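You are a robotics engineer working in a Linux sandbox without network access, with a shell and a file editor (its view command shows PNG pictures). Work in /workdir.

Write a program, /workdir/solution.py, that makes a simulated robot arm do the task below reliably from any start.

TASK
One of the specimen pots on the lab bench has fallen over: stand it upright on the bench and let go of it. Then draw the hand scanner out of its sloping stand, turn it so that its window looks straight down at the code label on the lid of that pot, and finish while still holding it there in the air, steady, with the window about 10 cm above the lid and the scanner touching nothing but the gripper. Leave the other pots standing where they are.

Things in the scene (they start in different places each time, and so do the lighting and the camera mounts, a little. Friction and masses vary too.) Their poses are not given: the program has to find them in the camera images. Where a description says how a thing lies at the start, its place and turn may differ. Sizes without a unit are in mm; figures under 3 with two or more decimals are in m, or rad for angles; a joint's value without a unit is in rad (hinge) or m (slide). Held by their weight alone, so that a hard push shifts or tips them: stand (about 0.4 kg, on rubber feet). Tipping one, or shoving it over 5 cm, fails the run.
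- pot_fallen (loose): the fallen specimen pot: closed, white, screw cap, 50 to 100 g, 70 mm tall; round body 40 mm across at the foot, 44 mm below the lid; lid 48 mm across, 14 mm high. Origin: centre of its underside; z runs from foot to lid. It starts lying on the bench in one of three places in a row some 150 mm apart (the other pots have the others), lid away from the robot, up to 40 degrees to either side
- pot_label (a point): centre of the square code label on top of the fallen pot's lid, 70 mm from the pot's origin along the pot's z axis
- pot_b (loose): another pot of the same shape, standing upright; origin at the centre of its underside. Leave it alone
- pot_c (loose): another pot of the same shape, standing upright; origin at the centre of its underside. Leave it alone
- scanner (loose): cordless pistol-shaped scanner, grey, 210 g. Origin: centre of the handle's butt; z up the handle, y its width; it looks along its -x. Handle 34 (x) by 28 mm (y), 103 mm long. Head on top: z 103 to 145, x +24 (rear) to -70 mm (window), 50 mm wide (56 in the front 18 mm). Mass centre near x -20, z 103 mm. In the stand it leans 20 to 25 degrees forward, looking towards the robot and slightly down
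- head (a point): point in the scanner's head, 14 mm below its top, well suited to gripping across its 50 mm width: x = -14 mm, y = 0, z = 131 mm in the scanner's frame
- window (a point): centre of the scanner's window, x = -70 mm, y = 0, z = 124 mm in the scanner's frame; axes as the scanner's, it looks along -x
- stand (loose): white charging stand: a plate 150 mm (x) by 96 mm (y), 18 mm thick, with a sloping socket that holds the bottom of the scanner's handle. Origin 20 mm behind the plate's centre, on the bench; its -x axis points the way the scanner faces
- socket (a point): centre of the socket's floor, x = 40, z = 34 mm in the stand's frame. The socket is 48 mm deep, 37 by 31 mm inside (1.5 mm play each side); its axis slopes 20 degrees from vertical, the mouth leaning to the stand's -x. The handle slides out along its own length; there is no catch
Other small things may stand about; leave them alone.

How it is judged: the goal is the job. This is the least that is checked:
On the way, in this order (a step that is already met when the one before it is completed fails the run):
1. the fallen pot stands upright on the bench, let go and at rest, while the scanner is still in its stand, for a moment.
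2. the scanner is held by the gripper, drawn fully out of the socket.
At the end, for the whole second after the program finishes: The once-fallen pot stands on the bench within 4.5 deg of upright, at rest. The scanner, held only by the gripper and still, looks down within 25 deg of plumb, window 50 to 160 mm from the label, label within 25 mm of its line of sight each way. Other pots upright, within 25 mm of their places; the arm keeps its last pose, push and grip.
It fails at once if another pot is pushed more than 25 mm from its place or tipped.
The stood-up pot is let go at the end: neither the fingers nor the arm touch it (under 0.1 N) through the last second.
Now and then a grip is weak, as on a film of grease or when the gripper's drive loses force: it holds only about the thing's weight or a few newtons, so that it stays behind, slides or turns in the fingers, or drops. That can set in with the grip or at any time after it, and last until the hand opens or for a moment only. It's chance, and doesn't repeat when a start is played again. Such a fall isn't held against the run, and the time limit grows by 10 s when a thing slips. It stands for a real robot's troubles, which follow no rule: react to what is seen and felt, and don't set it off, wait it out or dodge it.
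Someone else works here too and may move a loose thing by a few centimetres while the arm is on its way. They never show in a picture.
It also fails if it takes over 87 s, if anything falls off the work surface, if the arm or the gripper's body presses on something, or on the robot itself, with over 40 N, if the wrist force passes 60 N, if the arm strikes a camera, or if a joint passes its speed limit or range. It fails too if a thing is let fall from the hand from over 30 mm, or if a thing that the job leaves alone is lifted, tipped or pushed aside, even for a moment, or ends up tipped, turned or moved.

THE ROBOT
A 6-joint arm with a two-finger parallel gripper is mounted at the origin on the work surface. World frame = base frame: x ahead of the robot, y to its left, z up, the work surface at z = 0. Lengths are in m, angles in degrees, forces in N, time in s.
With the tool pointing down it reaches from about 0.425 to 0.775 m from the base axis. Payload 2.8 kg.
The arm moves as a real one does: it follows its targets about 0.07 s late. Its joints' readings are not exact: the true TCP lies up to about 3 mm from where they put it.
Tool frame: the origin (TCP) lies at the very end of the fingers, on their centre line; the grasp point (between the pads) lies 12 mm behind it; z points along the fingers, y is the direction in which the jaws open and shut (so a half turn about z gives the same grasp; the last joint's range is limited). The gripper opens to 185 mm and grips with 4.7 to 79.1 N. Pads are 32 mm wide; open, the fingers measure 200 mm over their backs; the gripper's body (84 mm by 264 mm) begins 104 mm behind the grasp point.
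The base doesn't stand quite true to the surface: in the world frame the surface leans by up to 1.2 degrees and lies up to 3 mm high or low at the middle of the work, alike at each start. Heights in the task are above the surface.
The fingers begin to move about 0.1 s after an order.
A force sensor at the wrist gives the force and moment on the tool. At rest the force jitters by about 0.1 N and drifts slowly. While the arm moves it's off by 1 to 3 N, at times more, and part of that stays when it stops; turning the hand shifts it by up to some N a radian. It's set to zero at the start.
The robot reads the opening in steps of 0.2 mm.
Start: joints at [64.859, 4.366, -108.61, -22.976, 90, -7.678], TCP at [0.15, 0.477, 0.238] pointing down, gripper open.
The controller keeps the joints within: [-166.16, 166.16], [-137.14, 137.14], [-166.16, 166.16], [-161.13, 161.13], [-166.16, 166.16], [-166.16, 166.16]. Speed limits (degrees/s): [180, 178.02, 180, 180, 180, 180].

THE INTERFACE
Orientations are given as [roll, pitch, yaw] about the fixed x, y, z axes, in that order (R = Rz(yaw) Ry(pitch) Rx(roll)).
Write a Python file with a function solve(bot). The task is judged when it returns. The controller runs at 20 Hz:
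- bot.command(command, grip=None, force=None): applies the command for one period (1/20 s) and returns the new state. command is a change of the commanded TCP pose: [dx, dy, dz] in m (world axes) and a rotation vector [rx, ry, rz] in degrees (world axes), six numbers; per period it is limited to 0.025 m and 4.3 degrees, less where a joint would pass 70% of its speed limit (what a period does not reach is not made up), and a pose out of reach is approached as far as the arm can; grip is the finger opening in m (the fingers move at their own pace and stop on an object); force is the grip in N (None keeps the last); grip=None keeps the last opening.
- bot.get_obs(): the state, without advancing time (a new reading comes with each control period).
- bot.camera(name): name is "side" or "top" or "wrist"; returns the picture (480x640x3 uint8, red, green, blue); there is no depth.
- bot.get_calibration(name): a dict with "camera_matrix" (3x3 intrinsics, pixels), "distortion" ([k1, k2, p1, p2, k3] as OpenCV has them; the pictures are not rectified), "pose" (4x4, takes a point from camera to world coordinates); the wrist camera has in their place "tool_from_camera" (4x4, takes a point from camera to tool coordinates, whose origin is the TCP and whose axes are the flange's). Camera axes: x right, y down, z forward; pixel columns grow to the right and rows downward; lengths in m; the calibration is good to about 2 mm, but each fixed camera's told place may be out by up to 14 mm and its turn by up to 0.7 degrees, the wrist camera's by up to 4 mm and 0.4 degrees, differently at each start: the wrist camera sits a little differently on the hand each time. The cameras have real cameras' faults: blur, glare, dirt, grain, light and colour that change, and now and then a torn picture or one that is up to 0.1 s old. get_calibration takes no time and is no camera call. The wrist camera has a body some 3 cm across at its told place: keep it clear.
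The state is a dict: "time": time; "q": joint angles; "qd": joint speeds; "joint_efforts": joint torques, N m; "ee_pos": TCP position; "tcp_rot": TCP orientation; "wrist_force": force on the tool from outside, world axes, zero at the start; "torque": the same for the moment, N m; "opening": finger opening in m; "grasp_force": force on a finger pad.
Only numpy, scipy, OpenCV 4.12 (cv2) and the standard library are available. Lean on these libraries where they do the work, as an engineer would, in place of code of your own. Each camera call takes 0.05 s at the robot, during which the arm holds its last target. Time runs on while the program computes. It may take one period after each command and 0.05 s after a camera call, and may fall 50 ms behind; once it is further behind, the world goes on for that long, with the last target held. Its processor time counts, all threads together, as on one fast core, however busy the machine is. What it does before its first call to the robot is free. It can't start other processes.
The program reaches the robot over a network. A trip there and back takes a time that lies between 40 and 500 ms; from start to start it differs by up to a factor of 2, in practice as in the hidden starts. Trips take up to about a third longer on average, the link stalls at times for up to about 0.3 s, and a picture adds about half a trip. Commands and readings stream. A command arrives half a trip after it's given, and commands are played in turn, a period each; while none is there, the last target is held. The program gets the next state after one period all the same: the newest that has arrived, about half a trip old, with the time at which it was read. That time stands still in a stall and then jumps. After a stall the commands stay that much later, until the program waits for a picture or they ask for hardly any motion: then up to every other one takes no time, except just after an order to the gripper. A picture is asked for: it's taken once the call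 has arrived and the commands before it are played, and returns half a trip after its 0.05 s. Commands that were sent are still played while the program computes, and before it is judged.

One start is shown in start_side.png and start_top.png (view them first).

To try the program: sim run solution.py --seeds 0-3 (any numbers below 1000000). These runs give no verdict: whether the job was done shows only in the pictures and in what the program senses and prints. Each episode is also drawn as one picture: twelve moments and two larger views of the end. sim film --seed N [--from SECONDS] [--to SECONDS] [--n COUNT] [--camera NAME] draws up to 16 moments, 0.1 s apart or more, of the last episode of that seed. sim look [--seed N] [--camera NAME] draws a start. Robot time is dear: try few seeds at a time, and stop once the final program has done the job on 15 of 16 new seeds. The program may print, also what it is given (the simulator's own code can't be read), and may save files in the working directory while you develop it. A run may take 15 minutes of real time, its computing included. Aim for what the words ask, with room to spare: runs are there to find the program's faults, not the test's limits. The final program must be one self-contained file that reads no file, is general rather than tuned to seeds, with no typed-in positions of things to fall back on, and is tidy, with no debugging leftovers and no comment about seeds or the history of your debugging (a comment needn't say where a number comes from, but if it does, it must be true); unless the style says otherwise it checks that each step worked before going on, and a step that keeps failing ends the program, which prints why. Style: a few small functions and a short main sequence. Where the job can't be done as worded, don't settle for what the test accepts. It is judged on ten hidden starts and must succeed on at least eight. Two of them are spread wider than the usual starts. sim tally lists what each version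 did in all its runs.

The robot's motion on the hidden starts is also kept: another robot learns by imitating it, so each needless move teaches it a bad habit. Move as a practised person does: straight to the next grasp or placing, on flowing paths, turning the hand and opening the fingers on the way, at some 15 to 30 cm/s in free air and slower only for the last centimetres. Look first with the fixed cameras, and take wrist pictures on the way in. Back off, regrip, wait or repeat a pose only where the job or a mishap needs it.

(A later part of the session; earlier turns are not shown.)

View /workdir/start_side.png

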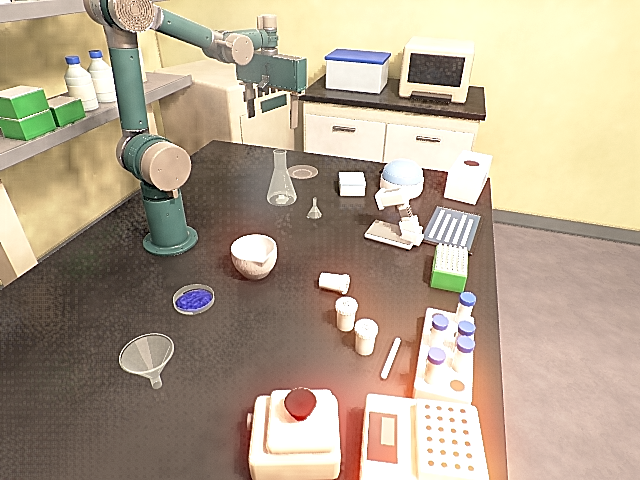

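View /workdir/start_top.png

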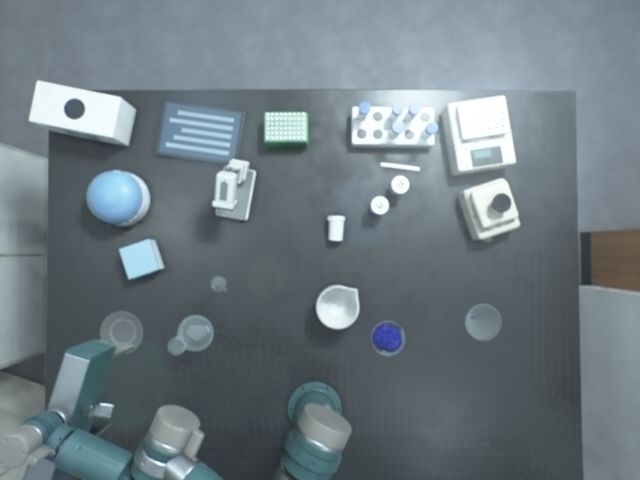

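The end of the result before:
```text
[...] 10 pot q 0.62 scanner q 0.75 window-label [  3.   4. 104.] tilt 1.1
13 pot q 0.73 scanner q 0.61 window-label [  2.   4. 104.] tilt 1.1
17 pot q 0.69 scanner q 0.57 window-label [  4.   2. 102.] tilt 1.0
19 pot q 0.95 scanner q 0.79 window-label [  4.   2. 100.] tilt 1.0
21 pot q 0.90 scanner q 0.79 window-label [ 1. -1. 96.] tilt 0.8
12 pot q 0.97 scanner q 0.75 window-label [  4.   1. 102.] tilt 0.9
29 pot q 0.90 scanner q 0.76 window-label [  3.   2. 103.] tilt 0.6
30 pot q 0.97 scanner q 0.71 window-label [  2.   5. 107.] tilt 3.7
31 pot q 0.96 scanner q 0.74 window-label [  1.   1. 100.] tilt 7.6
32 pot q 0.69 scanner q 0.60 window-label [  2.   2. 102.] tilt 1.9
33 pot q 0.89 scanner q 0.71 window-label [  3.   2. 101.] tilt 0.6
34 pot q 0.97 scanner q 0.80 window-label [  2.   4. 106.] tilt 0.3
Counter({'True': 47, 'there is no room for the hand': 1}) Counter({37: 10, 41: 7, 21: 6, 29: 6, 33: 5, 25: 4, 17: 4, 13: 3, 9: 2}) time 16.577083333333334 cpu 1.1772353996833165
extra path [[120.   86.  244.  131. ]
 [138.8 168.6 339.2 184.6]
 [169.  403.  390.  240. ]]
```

```bash
cd /workdir && cat -n solution.py | sed -n 1,430p
```

```bash
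cd /workdir && cat -n solution.py | sed -n 430,900p
```

```text
     1	"""Stand the fallen pot up, then hold the scanner over its label.
     2	
     3	Things are found by fitting their outlines to the pictures: roughly with the fixed cameras,
     4	exactly with the wrist camera. Hand poses are chosen for reach, clearance and short travel.
     5	Poses are 4x4 matrices; a "hold" is the pose of the tool in the frame of the thing it grips.
     6	"""
     7	import itertools
     8	
     9	import cv2
    10	import numpy as np
    11	from scipy import ndimage
    12	from scipy.interpolate import BPoly
    13	from scipy.optimize import least_squares
    14	from scipy.spatial import ConvexHull
    15	from scipy.spatial.transform import Rotation
    16	
    17	inv, norm = np.linalg.inv, np.linalg.norm
    18	UP, STILL, EMPTY = np.array([0, 0, 1.0]), np.zeros(3), np.zeros((0, 3))
    19	TRIES = 4
    20	OPENING, STANDOFF = 0.076, 0.08  # of the fingers, and of the hand when it takes its picture before a grasp
    21	POT_FORCE, SCANNER_FORCE, LOOSE = 15, 45, 5
    22	PADS = np.array([0, 0, -0.012])  # the grasp point in the tool's frame
    23	HEAD, BEZEL = (-0.016, 0, 0.122), (-0.058, 0, 0.124)  # where the scanner is gripped
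    24	
    25	
    26	class Failure(Exception):
    27	    """The job cannot go on."""
    28	
    29	
    30	# ---------------------------------------------------------------- shapes
    31	
    32	def pose(xyz=STILL, yaw=0, pitch=0, roll=0):
    33	    T = np.eye(4)
    34	    T[:3, :3] = Rotation.from_euler("ZYX", [yaw, pitch, roll], degrees=True).as_matrix()
    35	    T[:3, 3] = xyz
    36	    return T
    37	
    38	
    39	def apply(T, points):
    40	    return np.asarray(points) @ T[:3, :3].T + T[:3, 3]
    41	
    42	
    43	def apart(A, B):
    44	    """Distance (m) and angle (degrees) between poses."""
    45	    turn = Rotation.from_matrix(A[..., :3, :3] @ B[:3, :3].T)
    46	    return norm(A[..., :3, 3] - B[:3, 3], axis=-1), np.degrees(turn.magnitude())
    47	
    48	
    49	def angle(a, b):
    50	    return np.degrees(np.arccos(np.clip(a @ b, -1, 1)))
    51	
    52	
    53	def box(x, y, z, chamfer=0):
    54	    """Corners of a box, given by its extents in mm."""
    55	    corners = np.array(list(itertools.product(x, y, z)), float)
    56	    inward = np.sign(corners.mean(0) - corners) * chamfer
    57	    return np.vstack([corners + inward * (1 - axis) for axis in np.eye(3)]) / 1000
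    58	
    59	
    60	def lathe(*rings):
    61	    """Points of a round body, given by rings (radius, z) in mm."""
    62	    a = np.linspace(0, 2 * np.pi, 32, endpoint=False)
    63	    return np.vstack([np.c_[r * np.cos(a), r * np.sin(a), z + 0 * a] for r, z in rings]) / 1000
    64	
    65	
    66	def part(points, shade=1):
    67	    """A convex piece of a model. Shade 1: lighter than the bench, 2: than all around, -1: darker, 0: only hides."""
    68	    return points, np.unique(ConvexHull(points).equations.round(6), axis=0), shade
    69	
    70	
    71	def moved(T, model):
    72	    return [(apply(T, points), planes @ inv(T), shade) for points, planes, shade in model]
    73	
    74	
    75	def hiding(model):
    76	    return [(points, planes, 0) for points, planes, _ in model]
    77	
    78	
    79	def corners(model):
    80	    return np.vstack([points for points, _, _ in model])
    81	
    82	
    83	def middle(model, T):
    84	    return apply(T, (corners(model).min(0) + corners(model).max(0)) / 2)
    85	
    86	
    87	def resting(model, **turn):
    88	    """The pose of a thing that lies on the plane z = 0, so turned, with its middle over the origin."""
    89	    T = pose(**turn)
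    90	    return pose(-np.r_[middle(model, T)[:2], apply(T, corners(model))[:, 2].min()]) @ T
    91	
    92	
    93	BENCH = pose((0, 0, -0.0005), roll=0.56)  # the bench's plane, measured by touching it
    94	FLANGE = [part(lathe((85, 0), (85, 12))), part(box((-100, -15), (-100, 100), (0, 20)), 0)]
    95	POT = [part(lathe((20, 0), (22, 56))), part(lathe((24, 56), (24, 70)))]
    96	POT_LIT, POT_SHADED = (POT[:1] + hiding(POT[1:]) + [part(lathe((23.7, 70), (23.7, 70.3)), shade)] for shade in (2, -1))
    97	LYING = resting(POT, pitch=86)  # on the rims of foot and lid
    98	SCANNER = [part(box((-54, 22), (-25, 25), (103, 145), 6)), part(box((-70, -54), (-28, 28), (100, 148), 3)),
    99	           part(box((-17, 17), (-14, 14), (0, 58), 3)), part(box((-17, 17), (-14, 14), (54, 104)), 0),
   100	           part(box((-48, 2), (-10, 10), (145, 145.3)), -1)]
   101	RIBS = [part(box((17.5, 18), (-12, 12), (z - 1.6, z + 1.6)), -1) for z in range(60, 93, 8)]  # seen only from close by
   102	STAND = [part(box((-95, 55), (-48, 48), (0, 18), 3)), part(box((15, 75), (-25, 25), (18, 36)), 0),
   103	         part(apply(pose((0.04, 0, 0.034), pitch=-20), box((-24, 24), (-21, 21), (-10, 48))), 0)]
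   104	DOCKED = pose((0.0415, 0, 0.035), pitch=-23)
   105	STATION = STAND + moved(DOCKED, SCANNER)
   106	NOSE_DOWN = resting(SCANNER, pitch=-62)  # on the butt and the window's lower edge
   107	SCANNER_RESTS = (NOSE_DOWN, resting(SCANNER, roll=87), resting(SCANNER, roll=-87), resting(SCANNER, roll=178))
   108	FINGER = [part(box((-18, 18), (-4.5, 6), (-160, 1)), 0)]
   109	PALM = [part(box((-44, 44), (-132, 132), (-190, -156)), 0)]
   110	AIMED = pose((0, 0, 0.07 + 0.10), pitch=-90) @ pose((0.07, 0, -0.124))  # the scanner over a pot's origin
   111	
   112	
   113	def hold(point, **turn):
   114	    """Tool pose with the grasp point at a point of the thing."""
   115	    return pose(point, **turn) @ pose(-PADS)
   116	
   117	
   118	# ---------------------------------------------------------------- seeing
   119	
   120	class View:
   121	    """A picture with its projection and its edges."""
   122	    TONES = np.float32(100 * np.arcsin(np.linspace(-0.96, 0.97, 256)))  # stretches shadows and highlights
   123	
   124	    def __init__(self, image, K, camera, hidden_by=(), blur=1.0):
   125	        self.image, self.K, self.camera, self.hidden_by = image, K, camera, list(hidden_by)
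   126	        self.P, self.eye = K @ inv(camera)[:3], camera[:3, 3]
   127	        tone = cv2.transform(cv2.LUT(image, self.TONES), np.full((1, 3), 1 / 3))
   128	        self.fine, self.coarse = self.edges(tone, blur), self.edges(tone, 1.8 * blur)
   129	
   130	    @staticmethod
   131	    def edges(tone, sigma):
   132	        smooth = cv2.GaussianBlur(tone, (0, 0), sigma)
   133	        gx, gy = (cv2.Sobel(smooth, cv2.CV_32F, dx, 1 - dx, scale=sigma / 8) for dx in (1, 0))
   134	        size = np.sqrt(gx * gx + gy * gy + 5 ** 2)
   135	        return cv2.merge([gx / size, gy / size, size])
   136	
   137	    def shifted(self, error):
   138	        return View(self.image, self.K, pose(error) @ self.camera)
   139	
   140	    def project(self, points):
   141	        h = apply(self.P, points)
   142	        return h[..., :2] / h[..., 2:]
   143	
   144	
   145	def sample(image, pixels):
   146	    return cv2.remap(image, pixels.astype(np.float32), None, cv2.INTER_LINEAR, borderMode=cv2.BORDER_REPLICATE)
   147	
   148	
   149	def outline(model, T, view, count=130):
   150	    """The visible outline: world points, and the image directions in which it gets lighter there."""
   151	    parts, loops, points, normals, shades = moved(T, model), [], [], [], []
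   152	    for vertices, _, shade in parts:
   153	        pixels = view.project(vertices)
   154	        loop = cv2.convexHull(pixels.astype(np.float32), returnPoints=False)[:, 0]
   155	        sides = np.diff(pixels[np.r_[loop, loop[0]]], axis=0)
   156	        if shade:
   157	            loops.append((vertices[np.r_[loop, loop[0]]], sides, np.r_[0, np.cumsum(norm(sides, axis=1))], shade))
   158	    distance = norm(view.eye - middle(model, T))
   159	    spacing = 3.2 * norm(np.ptp(corners(model), axis=0)) * view.K[0, 0] / distance / count
   160	    for vertices, sides, arc, shade in loops:
   161	        s = np.arange(spacing / 2, arc[-1], spacing)
   162	        side = sides[np.searchsorted(arc, s) - 1]
   163	        points.append(np.stack([np.interp(s, arc, c) for c in vertices.T], 1))
   164	        normals.append(np.sign(shade) * side[:, ::-1] * [-1, 1] / norm(side, axis=1)[:, None])
   165	        shades.append(np.full(len(s), shade))
   166	    points, normals, shades = map(np.concatenate, (points, normals, shades))
   167	    pixels = view.project(points)
   168	    seen = ((pixels > 3) & (pixels < [636, 476])).all(1)
   169	    for _, planes, shade in parts + view.hidden_by:  # drop what is hidden, or light against a light part just behind
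   170	        height = points @ planes[:, :3].T + planes[:, 3] + 0.0002
   171	        slope = (view.eye - points) @ planes[:, :3].T + 1e-12
   172	        enter = np.where(slope < 0, -height / slope, -1).max(1)
   173	        leave = np.where(slope > 0, -height / slope, 1).min(1)
   174	        behind = 0.05 / distance * (shades == 1) * (shade == 1)
   175	        seen &= np.maximum(enter, -behind) >= leave
   176	    return points[seen], normals[seen]
   177	
   178	
   179	def support(g, normals):
   180	    """How well edge samples g (trials, m, 3) follow an outline of m points. Dark on light, as in glare, counts less."""
   181	    along = cv2.blur(g[..., 0] * normals[:, 0] + g[..., 1] * normals[:, 1], (5, 1))
   182	    return np.maximum(along, -0.65 * along)
   183	
   184	
   185	def search(model, view, poses, shifts, keep):
   186	    """The few best of all poses, each moved by all shifts, by how well the picture's edges follow the outline."""
   187	    scores = np.full((len(poses), len(shifts)), -99.0)
   188	    moves = (shifts @ view.P[:, :3].T).astype(np.float32)
   189	    for row, T in zip(scores, poses):
   190	        points, normals = (a.astype(np.float32) for a in outline(model, T, view, 64))
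   191	        if len(points) > 10:
   192	            u, v, w = (m[:, None] + h for m, h in zip(moves.T, apply(view.P, points).astype(np.float32).T))
   193	            g = cv2.remap(view.coarse, u / w, v / w, cv2.INTER_NEAREST)
   194	            row[:] = (support(g, normals) - 0.2).sum(1)
   195	    best = scores.max(0)
   196	    for _ in range(keep):
   197	        i = best.argmax()
   198	        yield pose(shifts[i]) @ poses[scores[:, i].argmax()]
   199	        best[norm(shifts - shifts[i], axis=1) < 0.025] = -99
   200	
   201	
   202	def fit(model, view, T, freedom, frame):
   203	    """Pull the outline onto the edges; gives (quality 0..1, pose).
   204	
   205	    freedom is the likely error along (mm) and about (degrees) the axes of frame."""
   206	    centre = middle(model, T)
   207	    units = np.repeat([0.001, np.pi / 180], 3)
   208	    basis = (np.kron(np.eye(2), frame[:3, :3]) * freedom * units)[:, np.flatnonzero(freedom)]
   209	
   210	    def motion(x):
   211	        M = np.eye(4)
   212	        M[:3, :3] = cv2.Rodrigues(basis[3:] @ x)[0]
   213	        M[:3, 3] = basis[:3] @ x + centre - M[:3, :3] @ centre
   214	        return M
   215	
   216	    def offsets(x):
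   217	        return ((view.project(apply(motion(x), local)) - trials[pick]) * normals).sum(1)
   218	
   219	    def misfit(x):
   220	        return np.r_[weight * offsets(x), x]
   221	
   222	    x = np.zeros(basis.shape[1])
   223	    steps = np.linspace(-1, 1, 17)[:, None]
   224	    for reach in (6, 5, 3, 3):
   225	        points, normals = outline(model, motion(x) @ T, view)
   226	        if len(points) < 20:
   227	            return 0, T
   228	        trials = view.project(points) + reach * steps[..., None] * normals
   229	        g = sample(view.fine, trials)
   230	        agreement = support(g, normals)
   231	        pick = (agreement * np.sqrt(g[..., 2]) * (1 - 0.2 * steps ** 2)).argmax(0), np.arange(len(points))
   232	        weight, local = agreement[pick] ** 2, apply(inv(motion(x)), points)
   233	        x = least_squares(misfit, x, loss="soft_l1", f_scale=0.7, max_nfev=3).x
   234	    return np.mean(agreement[pick] * np.exp(-(offsets(x) / 2.5) ** 2)), motion(x) @ T
   235	
   236	
   237	def quality_of(found):
   238	    return found[0]
   239	
   240	
   241	def grid(x, y, step, frame=BENCH):
   242	    """Shifts of up to x and y in a frame's xy plane."""
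   243	    X, Y = np.meshgrid(*(step * np.arange(-round(r / step), round(r / step) + 1) for r in (x, y)))
   244	    return np.c_[X.ravel(), Y.ravel()] @ frame[:3, :2].T
   245	
   246	
   247	def turned(T, point, axis, angles):
   248	    """A pose turned by each of some angles about a line."""
   249	    turns = np.tile(np.eye(4), (len(angles), 1, 1))
   250	    turns[:, :3, :3] = Rotation.from_rotvec(np.outer(angles, axis), degrees=True).as_matrix()
   251	    return pose(point) @ turns @ pose(-point) @ T
   252	
   253	
   254	def locate(model, view, T, reach, turn, keep=2, freedom=(20, 20, 0, 0, 0, 15)):
   255	    """Fits, best first, of a thing resting on the bench within reach (x, y) and turn of a guess."""
   256	    step = 0.006 * norm(view.eye - T[:3, 3]) ** 0.6
   257	    poses = turned(T, middle(model, T), BENCH[:3, 2], np.linspace(-turn, turn, 1 + 2 * (turn // 9)))
   258	    fits = [fit(model, view, guess, freedom, BENCH) for guess in search(model, view, poses, grid(*reach, step), keep)]
   259	    return sorted(fits, key=quality_of, reverse=True)
   260	
   261	
   262	def confirmed(model, top, side, T, reach, turn, keep):
   263	    """Like locate, with both fixed cameras: each proposes places and the other gives its opinion."""
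   264	    def opinion(view, guess):
   265	        return locate(model, view, guess, (0.035, 0.035), 0, 1)[0]
   266	
   267	    pairs = [(seen, opinion(side, seen[1])) for seen in locate(model, top, T, reach, turn, keep)]
   268	    pairs += [(opinion(top, seen[1]), seen) for seen in locate(model, side, T, reach, turn, keep)]
   269	    return sorted((((a + b) / 2, A if a > 0.5 else B) for (a, A), (b, B) in pairs), key=quality_of, reverse=True)
   270	
   271	
   272	def top_error(top):
   273	    """The shift that takes what the top camera tells to where it is, from the robot's own teal base flange."""
   274	    red, green, _ = cv2.split(top.image.astype(np.float32) + 20)
   275	    teal = cv2.cvtColor(np.clip(100 + 400 * np.log(green / red), 0, 255).astype(np.uint8), cv2.COLOR_GRAY2RGB)
   276	    quality, T = locate(FLANGE, View(teal, top.K, top.camera), BENCH, (0.035, 0.035), 0, 1, (20, 20, 0, 0, 0, 0))[0]
   277	    return -T[:3, 3] * [1, 1, 0] * (quality > 0.5)
   278	
   279	
   280	# ---------------------------------------------------------------- reach and clearance
   281	
   282	# Link lengths, fitted to the joint angles and tool poses that the robot reports.
   283	SHOULDER, OFFSET, UPPER, FORE, WRIST, TOOL = 0.2636, 0.0668, 0.3639, 0.2775, 0.2123, 0.2797
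   284	TOOL_AXES = np.array([[0, -1, 0], [0, 0, -1], [1, 0, 0.0]])
   285	JOINT_LOW, JOINT_HIGH = np.array([[-150, -60, -140, -145, 24, -152], [150, 110, -28, 145, 156, 152]])  # comfortable
   286	
   287	
   288	def joints(T):
   289	    """For tool poses: joint angles (degrees), how far out of reach, and points along the wrist."""
   290	    centre = T[:, :3, 3] - TOOL * T[:, :3, 2]
   291	    radius = np.sqrt(np.maximum(centre[:, 0] ** 2 + centre[:, 1] ** 2 - OFFSET ** 2, 1e-6))
   292	    q1 = np.arctan2(centre[:, 1], centre[:, 0]) - np.arctan2(OFFSET, radius)
   293	    base = Rotation.from_euler("z", q1[:, None])
   294	    pitch, q5, q6 = (base.inv() * Rotation.from_matrix(T[:, :3, :3] @ TOOL_AXES.T)).as_euler("YZY").T
   295	    pitch = (pitch + np.pi / 2) % (2 * np.pi) - np.pi / 2
   296	    link = WRIST * np.c_[np.sin(pitch), 0 * pitch, np.cos(pitch)]
   297	    r, h = radius - link[:, 0], centre[:, 2] - link[:, 2] - SHOULDER
   298	    cosine = (r * r + h * h - UPPER ** 2 - FORE ** 2) / (2 * UPPER * FORE)
   299	    q3 = -np.arccos(cosine.clip(-1, 1))
   300	    q2 = np.arctan2(r, h) + np.arctan2(FORE * np.sin(q3), UPPER + FORE * np.cos(q3))
   301	    wrist = [centre - base.apply(link * k + [0, side, 0]) for k, side in ((0, 0), (0.5, 0), (1, 0), (1, 0.09))]
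   302	    return np.degrees(np.c_[q1, q2, q3, pitch - q2 + q3, q5, -q6]), (abs(cosine) - 1).clip(0), np.stack(wrist, 1)
   303	
   304	
   305	def travel(poses, T):
   306	    """Penalty for the motion between each of some tool poses and another."""
   307	    distance, turn = apart(poses, T)
   308	    return norm(joints(poses)[0] - joints(T[None])[0], axis=1) / 50 + distance / 0.2 + turn / 90
   309	
   310	
   311	def tool_rotation(q):
   312	    wrist = Rotation.from_euler("YZY", np.c_[q[:, 1] - q[:, 2] + q[:, 3], q[:, 4], -q[:, 5]], degrees=True)
   313	    return (Rotation.from_euler("z", q[:, :1], degrees=True) * wrist).as_matrix() @ TOOL_AXES
   314	
   315	
   316	def ramp(excess, scale):
   317	    return (np.maximum(excess, 0) / scale) ** 2
   318	
   319	
   320	class Space:
   321	    """The free room over the bench, from a map of heights, standing pots and other things (model, pose)."""
   322	    CELL, ORIGIN, SHAPE = 0.005, np.array([0.1, -0.85]), (340, 190)
   323	    LEVELS = (0.025, 0.05, 0.073, 0.09, 0.13, 0.19)
   324	    BODY = np.array([(x, y, z) for x in (-42, 42) for y in range(-132, 133, 33) for z in (-116, -152, -188, -224)]
   325	                    + [(0, -132, -116), (0, 132, -116), (90, 18, -195), (90, 18, -225)]) / 1000
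   326	    FINGERS = np.array(list(itertools.product((-16, 0, 16), (-46, 46), (0, -20, -40, -65)))) / 1000
   327	
   328	    def __init__(self, heights, pots, things):
   329	        self.heights, self.pots = heights.copy(), [apply(T, (0, 0, 0.07)).astype(np.float32) for T in pots]
   330	        for points, _, _ in (p for model, T in things for p in moved(inv(BENCH) @ T, model)):
   331	            area = self.footprint(points) > 0
   332	            self.heights[area] = np.maximum(self.heights[area], min(points[:, 2].max(), self.LEVELS[-1]))
   333	        self.distances = []
   334	        for lower in (0,) + self.LEVELS[:-1]:
   335	            taken = (self.heights > lower + 1e-4).astype(np.uint8)
   336	            outside, inside = (cv2.distanceTransform(m, cv2.DIST_L2, 5).clip(0, 200) for m in (1 - taken, taken))
   337	            self.distances.append((outside - inside + taken - 0.5) * self.CELL)
   338	
   339	    @classmethod
   340	    def footprint(cls, points):
   341	        hull = cv2.convexHull(np.round((points[:, :2] - cls.ORIGIN) / cls.CELL).astype(np.int32))
   342	        return cv2.fillConvexPoly(np.zeros(cls.SHAPE, np.uint8), hull, 1)
   343	
   344	    def gaps(self, points):
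   345	        """Distance of each of n sets of m points from anything, and from what is known exactly: pots and scanner."""
   346	        cells = (points[..., :2] - self.ORIGIN) / self.CELL
   347	        x, y, z = np.moveaxis(points, -1, 0).astype(np.float32, "C")
   348	        layers = [(sample(distance, cells), z - level) for distance, level in zip(self.distances, self.LEVELS)]
   349	        layers += [(np.sqrt((x - lid[0]) ** 2 + (y - lid[1]) ** 2) - 0.024, z - lid[2]) for lid in self.pots]
   350	        gaps = np.array([np.where((beside > 0) & (over > 0), np.sqrt(beside ** 2 + over ** 2),
   351	                                  np.maximum(beside, over)).min(1) for beside, over in layers])
   352	        return gaps.min(0), gaps[len(self.LEVELS) - 1:].min(0)
   353	
   354	    def cost(self, T, margin=0.03, load=EMPTY):
   355	        """Penalty of tool poses for being near things, the bench or a joint's limit; load is in the tool's frame."""
   356	        q, beyond, wrist = joints(T)
   357	        cost = ramp(np.maximum(JOINT_LOW - q, q - JOINT_HIGH), 3).sum(1) + 100 * (beyond > 0) + 1000 * beyond
   358	        body, held = (points @ T[:, :3, :3].transpose(0, 2, 1) + T[:, None, :3, 3]
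   359	                      for points in (self.BODY, np.vstack([self.FINGERS, load])))
   360	        for points, radius in ((body, 0), (wrist, 0.055)):
   361	            rough, exact = (np.minimum(gap, points[..., 2].min(1)) - radius for gap in self.gaps(points))
   362	            cost += ramp(margin - rough, 0.01) + ramp(0.018 - exact, 0.002)
   363	        rough, exact = self.gaps(held)
   364	        return cost + ramp(margin - rough, 0.01) + ramp(0.01 - exact, 0.002)
   365	
   366	
   367	def clutter(top, *known):
   368	    """Heights of the things that the top picture shows besides the known ones, guessed from their widths."""
   369	    y, x = np.indices(Space.SHAPE) * Space.CELL + Space.ORIGIN[::-1, None, None]
   370	    pixels = top.project(np.dstack([x, y, 0 * x + 0.02]))
   371	    tone = cv2.GaussianBlur(sample(top.image, pixels).max(2), (0, 0), 0.8)
   372	    rims = cv2.morphologyEx(cv2.Canny(tone, 45, 100, L2gradient=True), cv2.MORPH_CLOSE, np.ones((3, 3)))
   373	    taken = ndimage.binary_fill_holes(rims) & (cv2.morphologyEx(tone, cv2.MORPH_TOPHAT, np.ones((45, 45))) > 20)
   374	    for points, _, _ in (p for model, T in known for p in moved(T, model)):
   375	        shadow = top.eye + (points - top.eye) * (top.eye[2] - 0.02) / (top.eye[2] - points[:, 2:])
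   376	        taken &= cv2.dilate(Space.footprint(shadow), np.ones((7, 7))) == 0
   377	    taken = ndimage.binary_opening(taken, np.ones((2, 2)))
   378	    labels, count = ndimage.label(taken)
   379	    radii = Space.CELL * (ndimage.maximum(ndimage.distance_transform_edt(taken), labels, range(count + 1)) - 0.5)
   380	    return (3 * radii).clip(0.02, 0.13)[labels] * taken
   381	
   382	
   383	# ---------------------------------------------------------------- moving
   384	
   385	PERIOD, SPEED, TURN_RATE, JOINT_RATE, ACCELERATION = 0.05, 0.28, 65, 85, 0.55
   386	# Ways to bend a path: aside in x and y, up early, up late, and a delay of the hand's turn.
   387	DETOURS = np.array([(*aside, *rest) for aside in ((0, 0), (0.1, 0), (-0.1, 0), (-0.22, 0), (0, 0.1), (0, -0.1))
   388	                    for rest in itertools.product((0, 0.05, 0.11, 0.2, 0.32), (0, 0.05, 0.12, 0.24), (0, 0.8))])
   389	
   390	
   391	def route(space, start, goal, leave=STILL, arrive=STILL, load=EMPTY):
   392	    """Poses along a path: straight by leave, an arc over whatever is in the way, straight by arrive."""
   393	    a, b = start[:3, 3] + leave, goal[:3, 3] - arrive
   394	    ahead, behind = (v / (norm(v) + 1e-9) * min(0.06, 0.25 * norm(b - a)) for v in (leave, arrive))
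   395	    q0, q1 = joints(np.array([start, goal]))[0]
   396	    controls = np.array([a, a + ahead, (2 * a + b) / 3 + ahead, (a + 2 * b) / 3 - behind, b - behind, b])
   397	
   398	    def arcs(options, count):
   399	        u = np.linspace(0, 1, count)
   400	        points = np.tile(controls[:, None], (1, len(options), 1))
   401	        points[2:4] += [options[:, [0, 1, 2]], options[:, [0, 1, 3]]]
   402	        late = u ** (1 + options[:, 4:])
   403	        poses = np.tile(np.eye(4), (len(options) * count, 1, 1))
   404	        poses[:, :3, 3] = BPoly(points[:, None], [0, 1])(u).transpose(1, 0, 2).reshape(-1, 3)
   405	        poses[:, :3, :3] = tool_rotation(q0 + np.outer(late * late * (3 - 2 * late), q1 - q0))
   406	        return poses
   407	
   408	    best = 0
   409	    if space:
   410	        costs = space.cost(arcs(DETOURS, 25), 0.04, load).reshape(len(DETOURS), -1)
   411	        best = np.argmin(costs.mean(1) + abs(DETOURS) @ [2, 2, 1, 1, 0.1])
   412	    steps = np.linspace(0, 1, 12, endpoint=False)
   413	    return np.array([*(pose(s * leave) @ start for s in steps), *arcs(DETOURS[[best]], 81),
   414	                     *(pose(-s * arrive) @ goal for s in steps[::-1])])
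   415	
   416	
   417	def timed(path, gentle):
   418	    """The path, one pose a period: brisk in free air, at the speed gentle (m/s) at either end."""
   419	    turns, places = Rotation.from_matrix(path[:, :3, :3]), path[:, :3, 3]
   420	    lengths = 1e-7 + np.max([norm(np.diff(places, axis=0), axis=1),
   421	                             np.degrees((turns[1:] * turns[:-1].inv()).magnitude()) * SPEED / TURN_RATE,
   422	                             abs(np.diff(joints(path)[0], axis=0)).max(1) * SPEED / JOINT_RATE], 0)
   423	    s = np.r_[0, np.cumsum(lengths)]
   424	    fine = np.linspace(0, s[-1], 400)
   425	    mid = (fine[1:] + fine[:-1]) / 2
   426	    limits = [np.minimum(np.sqrt(2 * ACCELERATION * d), v + 3 * d) for d, v in zip((mid, s[-1] - mid), gentle)]
   427	    t = np.r_[0, np.cumsum(np.diff(fine) / np.minimum(np.min(limits, 0), SPEED))]
   428	    along = np.interp(np.arange(-PERIOD, t[-1] + 3 * PERIOD, PERIOD), t, fine)
   429	    along = ndimage.uniform_filter1d(along, 4, mode="nearest")
   430	    poses = np.stack([np.interp(along, s, c) for c in path.reshape(-1, 16).T], 1).reshape(-1, 4, 4)
```

```text
   430	    poses = np.stack([np.interp(along, s, c) for c in path.reshape(-1, 16).T], 1).reshape(-1, 4, 4)
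   431	    poses[:, :3, :3] = Rotation.from_matrix(poses[:, :3, :3]).as_matrix()
   432	    return poses
   433	
   434	
   435	class Arm:
   436	    """The robot: its commanded pose (target), its grip and its cameras."""
   437	
   438	    def __init__(self, bot):
   439	        self.bot, self.state = bot, bot.get_obs()
   440	        self.target = self.home = self.tool()
   441	        self.forces, self.grip_force, self.way_out, self.camera_aside = [], 0, STILL, 0
   442	
   443	    def holding(self):
   444	        return self.grip_force > 0 and self.state["opening"] > 0.02
   445	
   446	    def tool(self):
   447	        return pose(self.state["ee_pos"], *self.state["tcp_rot"][::-1])
   448	
   449	    def step(self, T=None, **gripper):
   450	        T = self.target if T is None else T
   451	        turn = Rotation.from_matrix(T[:3, :3] @ self.target[:3, :3].T).as_rotvec(degrees=True)
   452	        self.state = self.bot.command(np.r_[T[:3, 3] - self.target[:3, 3], turn], **gripper)
   453	        self.target, self.forces = T, self.forces[-5:] + [self.state["wrist_force"]]
   454	
   455	    def wait(self, done, seconds, **gripper):
   456	        for _ in range(round(seconds / PERIOD)):
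   457	            self.step(**gripper)
   458	            if done():
   459	                return True
   460	        return False
   461	
   462	    def follow(self, poses, bump=15, **gripper):
   463	        """Play poses. False if the load is lost, or if the wrist feels a sudden push (which is then eased)."""
   464	        for T in poses:
   465	            self.step(T, **gripper)
   466	            if norm(self.forces[-1] - self.forces[0]) > bump:
   467	                self.step(self.tool())
   468	                return False
   469	            if self.grip_force and not self.holding():
   470	                return False
   471	        return True
   472	
   473	    def lift_off(self, poses):
   474	        """Play the first poses after a grip. If the pads are felt to go slack, put the thing back and grip afresh."""
   475	        start, force = self.target, self.grip_force
   476	        for _ in range(TRIES):
   477	            if all(self.follow([T]) and self.state["grasp_force"] > 0.7 * force for T in poses):
   478	                return True
   479	            if not self.holding():
   480	                self.release()
   481	            self.follow(timed(route(None, self.target, start), (1, 0.04)), force=LOOSE)
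   482	            self.release()
   483	            if not self.grip(force):
   484	                break
   485	        self.grip_force = 0
   486	        return False
   487	
   488	    def move(self, space, goal, arrive=STILL, load=EMPTY, end_speed=1, **gripper):
   489	        """Go to a pose, first taking the straight way out of the last grasp, if there is one."""
   490	        leave, self.way_out, self.forces = self.way_out, STILL, []
   491	        path = route(space, self.target, goal, leave, arrive, load)
   492	        if joints(path)[1].any():
   493	            raise Failure("the next pose is out of reach")
   494	        poses = timed(path, (0.05 if leave.any() else 1, end_speed))
   495	        first = np.argmax(apart(poses, self.target)[0] > 0.6 * norm(leave)) if self.holding() and leave.any() else 0
   496	        return self.lift_off(poses[:first]) and self.follow(poses[first:], **gripper)
   497	
   498	    def look(self, name):
   499	        if abs(self.state["qd"]).max() > 1:
   500	            self.wait(lambda: abs(self.state["qd"]).max() < 1, 0.6)
   501	        image, c = self.bot.camera(name), self.bot.get_calibration(name)
   502	        self.state, K = self.bot.get_obs(), c["camera_matrix"]
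   503	        if name != "wrist":
   504	            return View(cv2.undistort(image, K, c["distortion"]), K, c["pose"])
   505	        tool, side = self.tool(), self.state["opening"] / 2 + 0.005
   506	        if apart(tool, self.target)[0] > 0.004:  # the controller has cut a command short
   507	            self.target = tool
   508	        hand = PALM + moved(pose((0, side, 0)), FINGER) + moved(pose((0, -side, 0), 180), FINGER)
   509	        return View(image, K, tool @ pose((0, self.camera_aside, 0)) @ c["tool_from_camera"], moved(tool, hand), 1.5)
   510	
   511	    def grip(self, force):
   512	        """Close the hand; True if it firmly holds something as wide as a pot or the scanner's head."""
   513	        self.wait(lambda: self.state["grasp_force"] > 0.8 * force or self.state["opening"] < 0.01, 1.2,
   514	                  grip=0, force=force)
   515	        self.step()
   516	        self.grip_force, self.way_out, self.forces = force, STILL, []
   517	        return 0.038 < self.state["opening"] < 0.056 and self.state["grasp_force"] > 0.5 * force
   518	
   519	    def release(self):
   520	        if self.state["opening"] > 0.02:
   521	            self.way_out = -0.045 * self.target[:3, 2]
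   522	        self.grip_force = 0
   523	        if not self.wait(lambda: self.state["opening"] > OPENING - 0.005, 3, grip=OPENING):
   524	            raise Failure("the hand does not open")
   525	
   526	    def best(self, space, poses, extra=0, load=EMPTY):
   527	        """Index of the tool pose that is clear of things, comfortable and quick to get to."""
   528	        costs = space.cost(poses, load=load)
   529	        i = np.argmin(costs + travel(poses, self.target) + extra)
   530	        if costs[i] > 200:
   531	            raise Failure("there is no room for the hand")
   532	        return i
   533	
   534	
   535	# ---------------------------------------------------------------- what is on the bench
   536	
   537	WORK_AREA, WORK_REACH = BENCH @ pose((0.54, 0, 0)), (0.25, 0.5)
   538	
   539	
   540	def upright(pot):
   541	    return angle(pot[:3, 2], UP) < 10
   542	
   543	
   544	def trusted(quality, T, guess, needed):
   545	    """A faint fit will do if it lies where the thing was thought to be."""
   546	    return quality > needed - 0.15 * (apart(T, guess)[0] < 0.015)
   547	
   548	
   549	def pots_seen(top, side, turn, taken):
   550	    """Distinct pots, standing or lying, clearest first, away from the taken (place, radius)."""
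   551	    found = confirmed(POT, top, side, WORK_AREA, WORK_REACH, 0, 4)
   552	    found += confirmed(POT, top, side, WORK_AREA @ LYING, WORK_REACH, turn, 4)
   553	    for quality, T in sorted(found, key=quality_of, reverse=True):
   554	        distinct = all(norm((middle(POT, T) - place)[:2]) > radius for place, radius in taken)
   555	        if quality > 0.45 and distinct and norm(T[:2, 3]) < 0.8:
   556	            taken = taken + [(middle(POT, T), 0.045)]
   557	            yield quality, T
   558	
   559	
   560	class Scene:
   561	    """The poses of pot, other pots, stand and scanner (None while it is in the stand), and the heights of the rest."""
   562	
   563	    def __init__(self, arm):
   564	        for attempt in range(TRIES):
   565	            top, side = arm.look("top"), arm.look("side")
   566	            self.top_error, self.scanner = top_error(top), None
   567	            top = top.shifted(self.top_error)
   568	            quality, self.stand = confirmed(STATION, top, side, WORK_AREA, WORK_REACH, 72, 2)[0]
   569	            pots = [T for _, T in pots_seen(top, side, 72, [(middle(STATION, self.stand), 0.08)])]
   570	            fallen, self.others = [T for T in pots if not upright(T)], [T for T in pots if upright(T)][:2]
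   571	            if quality > 0.35 and fallen and (len(self.others) == 2 or attempt):
   572	                break
   573	        else:
   574	            raise Failure("the fixed cameras do not show the scanner and a fallen pot")
   575	        self.pot = fallen[0]
   576	        self.heights = clutter(top, (STATION, self.stand), *[(POT, T) for T in (self.pot, *self.others)])
   577	        errors = [middle(POT, T) - middle(POT, locate(POT, side, T, (0.04, 0.04), 0, 1)[0][1]) for T in pots[:3]]
   578	        self.side_error = np.median(errors, 0)
   579	
   580	    def space(self, pot=True, scanner=True):
   581	        things = [(STAND, self.stand)] + [(POT, self.pot)] * pot + [(SCANNER, self.scanner_pose())] * scanner
   582	        standing = self.others + [self.pot] if pot and upright(self.pot) else self.others
   583	        return Space(self.heights, standing, things)
   584	
   585	    def scanner_pose(self):
   586	        return self.stand @ DOCKED if self.scanner is None else self.scanner
   587	
   588	    def see_pot(self, view, needed=0.56):
   589	        """Look for the pot near where it was, in the same posture; True if it is there."""
   590	        guess, best = self.pot, 0
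   591	        looks = [(POT, 0, needed), (POT_LIT, 0, needed)]
   592	        if not upright(guess):
   593	            looks = [(POT, 27, needed), (POT_SHADED, 27, needed), (POT, 180, 0.8)]
   594	        for model, turn, needed in looks:
   595	            for quality, T in locate(model, view, guess, (0.055, 0.055), turn):
   596	                elsewhere = all(norm((middle(POT, T) - other[:3, 3])[:2]) > 0.04 for other in self.others)
   597	                if quality > best and trusted(quality, T, guess, needed) and elsewhere:
   598	                    best, self.pot = quality, T
   599	            if best > 0.72:
   600	                break
   601	        return best > 0
   602	
   603	    def see_pots(self, view):
   604	        """Like see_pot, and place its neighbours exactly too."""
   605	        for i, other in enumerate(self.others):
   606	            if norm(other[:3, 3] - self.pot[:3, 3]) < 0.2:
   607	                fits = [locate(model, view, other, (0.018, 0.018), 0, 1)[0] for model in (POT, POT_LIT)]
   608	                quality, T = max(fits, key=quality_of)
   609	                self.others[i] = T if quality > 0.62 else other
   610	        return self.see_pot(view)
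   611	
   612	    def see_scanner(self, view):
   613	        """Look for the scanner, with its stand if it is in it, near where it was; True if it is there."""
   614	        docked = self.scanner is None
   615	        model, guess, tilt = (STATION, self.stand, 0.5) if docked else (SCANNER, self.scanner, 2)
   616	        quality, T = locate(model, view, guess, (0.055, 0.055), 27, 2, (20, 20, 1, tilt, tilt, 15))[0]
   617	        if not trusted(quality, T, guess, 0.52):
   618	            return False
   619	        self.stand, self.scanner = (T, None) if docked else (self.stand, T)
   620	        return True
   621	
   622	    def find_again(self, top, side, needed):
   623	        """Find the scanner, in its stand or on the bench, and the pot, wherever they are; True if both are clear."""
   624	        quality, stand = confirmed(STATION, top, side, self.stand, (0.05, 0.05), 18, 1)[0]
   625	        found = [(quality, None)]
   626	        if quality < 0.62:
   627	            found += [(q, T) for rest in SCANNER_RESTS
   628	                      for q, T in confirmed(SCANNER, top, side, WORK_AREA @ rest, WORK_REACH, 180, 2)
   629	                      if norm(middle(SCANNER, T) - middle(STAND, self.stand)) > 0.07]
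   630	        quality, scanner = max(found, key=quality_of)
   631	        taken = [(middle(SCANNER, stand @ DOCKED if scanner is None else scanner), 0.06)]
   632	        pot_quality, pot = next(pots_seen(top, side, 180, taken + [(T[:3, 3], 0.045) for T in self.others]), (0, None))
   633	        if min(quality, pot_quality) < needed:
   634	            return False
   635	        self.pot, self.scanner, self.stand = pot, scanner, stand if scanner is None else self.stand
   636	        return True
   637	
   638	    def take_stock(self, arm):
   639	        """After a mishap: lift the hand clear and look again; if the arm hides things, from its starting pose."""
   640	        raised = pose(arm.way_out + max(0.14 - arm.target[2, 3], 0) * UP) @ arm.target
   641	        if joints(raised[None])[1].any():
   642	            raised, arm.way_out = arm.target, STILL
   643	        for needed, stop in ((0.66, raised), (0.5, arm.home)):
   644	            if apart(stop, arm.target)[0] > 0.01:
   645	                arm.move(self.space(), stop)
   646	            top, side = arm.look("top").shifted(self.top_error), arm.look("side").shifted(self.side_error)
   647	            if self.find_again(top, side, needed):
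   648	                return
   649	        raise Failure("the pot or the scanner cannot be found again")
   650	
   651	
   652	# ---------------------------------------------------------------- the job
   653	
   654	def backed(T, distance):
   655	    return T @ pose((0, 0, -distance))
   656	
   657	
   658	def reach_for(arm, scene, plan, see):
   659	    """Take the open hand to the grasp that plan gives, with a wrist picture on the way in. True if it got there."""
   660	    usual, out_of_glare = backed(np.eye(4), STANDOFF), backed(pose(pitch=25), 2 * STANDOFF)
   661	    for viewpoint in (usual, out_of_glare):
   662	        goal = plan(arm, scene) @ viewpoint
   663	        if not arm.move(scene.space(), goal, 0.01 * goal[:3, 2], grip=OPENING):
   664	            return False
   665	        if see(arm.look("wrist")) or see(arm.look("wrist")):
   666	            grasp = plan(arm, scene)
   667	            distance, turn = apart(backed(grasp, STANDOFF), arm.target)
   668	            space = scene.space() if distance > 0.06 or turn > 30 else None
   669	            return arm.move(space, grasp, 0.058 * grasp[:3, 2], end_speed=0.045)
   670	    return False
   671	
   672	
   673	def in_hand(model, arm, held):
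   674	    """A wrist picture and the hold that it shows (None if unclear): a thing may slide or turn between the pads."""
   675	    view, tool = arm.look("wrist"), arm.tool()
   676	    pads, expected = tool @ pose(PADS, roll=90), tool @ inv(held)
   677	    slight, wide = (np.vstack([grid(reach, reach, 0.003, pads) + y * tool[:3, 1] for y in (-0.003, 0, 0.003)])
   678	                    for reach in (0.003, 0.027))
   679	    poses = turned(expected, pads[:3, 3], pads[:3, 2], np.arange(-96, 97, 6))
   680	    freedom = (4, 4, 3, 1, 1, 4)
   681	    slipped = [fit(model, view, T, freedom, pads)[1] for T in search(model, view, poses, wide, 2)]
   682	    fits = [fit(model, view, T, freedom, pads) for T in (*search(model, view, [expected], slight, 1), *slipped)]
   683	    evidence = np.array([(quality - 0.25) * len(outline(model, T, view)[0]) for quality, T in fits])
   684	    quality, T = fits[np.argmax(evidence * [1.4, 1, 1])]  # a slip must explain the picture clearly better
   685	    if not trusted(quality, T, expected, 0.53):
   686	        return view, None
   687	    aside = apply(inv(tool) @ T @ held, PADS)[1]  # the fingers centre it, so this is the camera's own error
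   688	    arm.camera_aside -= aside
   689	    return view, inv(T) @ tool @ pose((0, aside, 0))
   690	
   691	
   692	def pot_grasp(arm, scene):
   693	    """Across the lid, the hand leaning over the lid's end, so that it need not lie flat once the pot stands.
   694	
   695	    Close neighbours may call for less lean, a grasp nearer the foot or one a little to the side."""
   696	    yaw = np.degrees(np.arctan2(scene.pot[1, 2], scene.pot[0, 2]))
   697	    hands = [(hold(STILL, yaw=yaw, pitch=lean, roll=180) @ pose(yaw=flip), ((lean - 37) / 11) ** 2 + flip / 90)
   698	             for lean in range(9, 42, 4) for flip in (0, 180)]
   699	    points = [(apply(pose(apply(scene.pot, (0, 0, along)), yaw), (0, aside, 0.004)), dislike + (aside / 0.004) ** 2)
   700	              for along, dislike in ((0.059, 0), (0.05, 2), (0.028, 5)) for aside in (0, -0.004, 0.004, -0.008, 0.008)]
   701	    poses = np.concatenate([pose(point) @ np.array([hand for hand, _ in hands]) for point, _ in points])
   702	    space, dislikes = scene.space(pot=False), [a + b for _, a in points for _, b in hands]
   703	    return poses[arm.best(space, poses, dislikes + space.cost(backed(poses, STANDOFF)))]
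   704	
   705	
   706	def free_place(arm, space, held, room, then):
   707	    """The tool pose that puts a thing's origin on a free spot near the hand, headed so that going on to then is easy."""
   708	    spots = apply(BENCH, (arm.target @ inv(held))[:3, 3] * [1, 1, 0]) + grid(0.2, 0.24, 0.02)
   709	    extra = ramp(room - space.gaps(spots[:, None])[0], 0.012) + 12 * norm(spots - spots.mean(0), axis=1)
   710	    extra += ramp(abs(norm(spots, axis=1) - 0.56) - 0.09, 0.02)
   711	    near = np.argsort(extra)[:120]
   712	    headings = turned(pose(-BENCH[:3, 3]) @ BENCH @ held, STILL, BENCH[:3, 2], np.arange(0, 360, 10))
   713	    poses = np.tile(headings, (len(near), 1, 1))
   714	    poses[:, :3, 3] += np.repeat(spots[near], len(headings), 0)
   715	    way_out = space.cost(pose(0.04 * UP) @ backed(poses, 0.07), 0.05)
   716	    return poses[arm.best(space, poses, np.repeat(extra[near], len(headings)) + way_out / 2 + travel(poses, then))]
   717	
   718	
   719	def lower(arm, height):
   720	    """Go down by about a height, slowly at the end, until the load is felt to touch."""
   721	    depths = [0.0]
   722	    while depths[-1] < height + 0.007:
   723	        depths.append(depths[-1] + PERIOD * min(0.02 * len(depths), 0.01 + 5 * max(height - 0.004 - depths[-1], 0)))
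   724	    poses, brisk = [pose(-depth * UP) @ arm.target for depth in depths], np.searchsorted(depths, height - 0.006)
   725	    arm.forces = []
   726	    if arm.follow(poses[1:brisk], bump=6):
   727	        arm.follow(poses[brisk:], bump=3)
   728	
   729	
   730	def stand_pot(arm, scene):
   731	    """Pick the pot up, turn it upright, set it down and let go. True if it is then seen standing."""
   732	    if not reach_for(arm, scene, pot_grasp, scene.see_pots) or not arm.grip(POT_FORCE):
   733	        return False
   734	    aside = apply(inv(arm.target), middle(POT, scene.pot))[1]  # the closing fingers have rolled it to the middle
   735	    held, space, arm.way_out = inv(scene.pot) @ arm.target @ pose((0, aside, 0)), scene.space(pot=False), 0.015 * UP
   736	    for _ in range(TRIES):
   737	        above = pose(0.02 * UP) @ free_place(arm, space, held, 0.085, scanner_grasp(arm, scene))
   738	        arrived = arm.move(space, above, -0.005 * UP, apply(inv(held), corners(POT)[::8]))
   739	        if not arm.holding():
   740	            return False
   741	        _, seen = in_hand(POT_LIT, arm, held)
   742	        held = held if seen is None else seen
   743	        if not arm.holding():
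   744	            return False
   745	        if arrived and angle((arm.target @ inv(held))[:3, 2], UP) < 12:
   746	            break
   747	    lower(arm, apply(inv(BENCH) @ arm.target @ inv(held), corners(POT))[:, 2].min())
   748	    scene.pot = BENCH @ pose(middle(POT, inv(BENCH) @ arm.target @ inv(held)) * [1, 1, 0])
   749	    expected = scene.pot
   750	    arm.release()
   751	    return any(scene.see_pot(arm.look("wrist"), 0.48) and apart(scene.pot, expected)[0] < 0.012 for _ in range(2))
   752	
   753	
   754	def scanner_grasp(arm, scene):
   755	    """Across the head, the hand leaning over its rear; across the bezel if the scanner lies on its side."""
   756	    options = [(hold(HEAD, pitch=lean, roll=180), (lean - 40) / 12) for lean in range(15, 51, 5)]
   757	    if scene.scanner is not None:
   758	        options += [(hold(HEAD, pitch=lean, roll=180), 1) for lean in (65, 130, 145)]
   759	        options += [(hold(BEZEL, yaw=side * lean, roll=-side * 90), (lean - 35) / 8)
   760	                    for lean in (20, 25, 30, 35) for side in (-1, 1)]
   761	        options += [(held @ pose(yaw=180), dislike) for held, dislike in options]
   762	    poses, space = scene.scanner_pose() @ np.array([held for held, _ in options]), scene.space(scanner=False)
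   763	    from_above = (poses[:, 2, 2] < -0.5) & (abs(poses[:, 2, 1]) < 0.25)
   764	    extra = np.where(from_above, [dislike ** 2 for _, dislike in options], 1000)
   765	    extra += space.cost(backed(poses, STANDOFF)) + space.cost(pose(0.1 * UP) @ poses)
   766	    return poses[arm.best(space, poses, extra)]
   767	
   768	
   769	def scan_pose(arm, scene, held, short):
   770	    """The tool pose that aims the window at the label, or one short of it, with the pot in view past the fingers.
   771	
   772	    None if the scanner has turned so far in the fingers that it cannot be aimed."""
   773	    space, load = scene.space(scanner=False), apply(inv(held), corners(SCANNER)[::3])
   774	    poses = turned(pose(scene.pot[:3, 3]) @ AIMED @ held, scene.pot[:3, 3], UP, np.arange(0, 360, 5))
   775	    if angle(poses[0, :3, 2], -UP) > 80:
   776	        return None
   777	    stops = poses.copy()
   778	    stops[:, :2, 3] -= short * (0.095 * poses[:, :2, 1] + 0.11 * poses[:, :2, 2])
   779	    costs = space.cost(poses, load=load)
   780	    i = arm.best(space, stops, costs, load)
   781	    return stops[i] if costs[i] < 12 else None
   782	
   783	
   784	def lay_scanner_down(arm, scene):
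   785	    """For a fresh grip: set the butt on the bench and let the scanner pivot in loose fingers on to its nose."""
   786	    space, held = scene.space(scanner=False), NOSE_DOWN @ hold(HEAD, pitch=10, roll=180)
   787	    end = free_place(arm, space, held, 0.12, arm.target)
   788	    scene.scanner = end @ inv(held) @ NOSE_DOWN
   789	    swing = turned(end, apply(scene.scanner, (-0.017, 0, 0)), scene.scanner[:3, 1], np.linspace(60, 0, 30))
   790	    swing[:, :3, :3] = end[:3, :3]
   791	    load = apply(inv(swing[0]) @ scene.scanner, corners(SCANNER)[::3])
   792	    arm.move(space, swing[0], -0.04 * UP, load, end_speed=0.05, force=LOOSE)
   793	    arm.follow(timed(swing, (0.04, 0.02)))
   794	
   795	
   796	def scan_pot(arm, scene):
   797	    """Draw the scanner and aim it at the label. True once it sits still in the hand and the pot is seen standing."""
   798	    if not reach_for(arm, scene, scanner_grasp, scene.see_scanner) or not arm.grip(SCANNER_FORCE):
   799	        return False
   800	    held, space = inv(scene.scanner_pose()) @ arm.target, scene.space(scanner=False)
   801	    arm.way_out = 0.07 * scene.scanner_pose()[:3, 2] if scene.scanner is None else 0.04 * UP
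   802	    stands = False
   803	    for stop in range(TRIES + 1):
   804	        goal, aimed_at = scan_pose(arm, scene, held, stop == 0), scene.pot
   805	        if goal is None:
   806	            break
   807	        arrived = arm.move(space, goal, load=apply(inv(held), corners(SCANNER)[::3]))
   808	        if not arm.holding():
   809	            return False
   810	        view, seen = in_hand(SCANNER + RIBS, arm, held)
   811	        distance, turn = (np.inf, np.inf) if seen is None else apart(seen, held)
   812	        held = held if seen is None else seen
   813	        if not arm.holding():
   814	            return False
   815	        if stop == 0:
   816	            view.hidden_by += moved(arm.tool() @ inv(held), hiding(SCANNER))
   817	            stands = scene.see_pot(view, 0.58)
   818	        elif arrived and distance < 0.007 and turn < 4.5:
   819	            stands |= scene.see_pot(arm.look("side").shifted(scene.side_error), 0.78)
   820	            if stands and apart(scene.pot, aimed_at)[0] < 0.021 and arm.holding():
   821	                return True
   822	    lay_scanner_down(arm, scene)
   823	    return False
   824	
   825	
   826	def solve(bot):
   827	    cv2.setNumThreads(1)
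   828	    arm = Arm(bot)
   829	    try:
   830	        scene = Scene(arm)
   831	        for _ in range(TRIES):
   832	            if (upright(scene.pot) or stand_pot(arm, scene)) and scan_pot(arm, scene):
   833	                print("Done: the pot stands and the scanner is held over its label.")
   834	                return
   835	            arm.release()
   836	            scene.take_stock(arm)
   837	        raise Failure("the scanner cannot be aimed" if upright(scene.pot) else "the pot cannot be stood up")
   838	    except Failure as why:
   839	        print("Stopped:", why)
```

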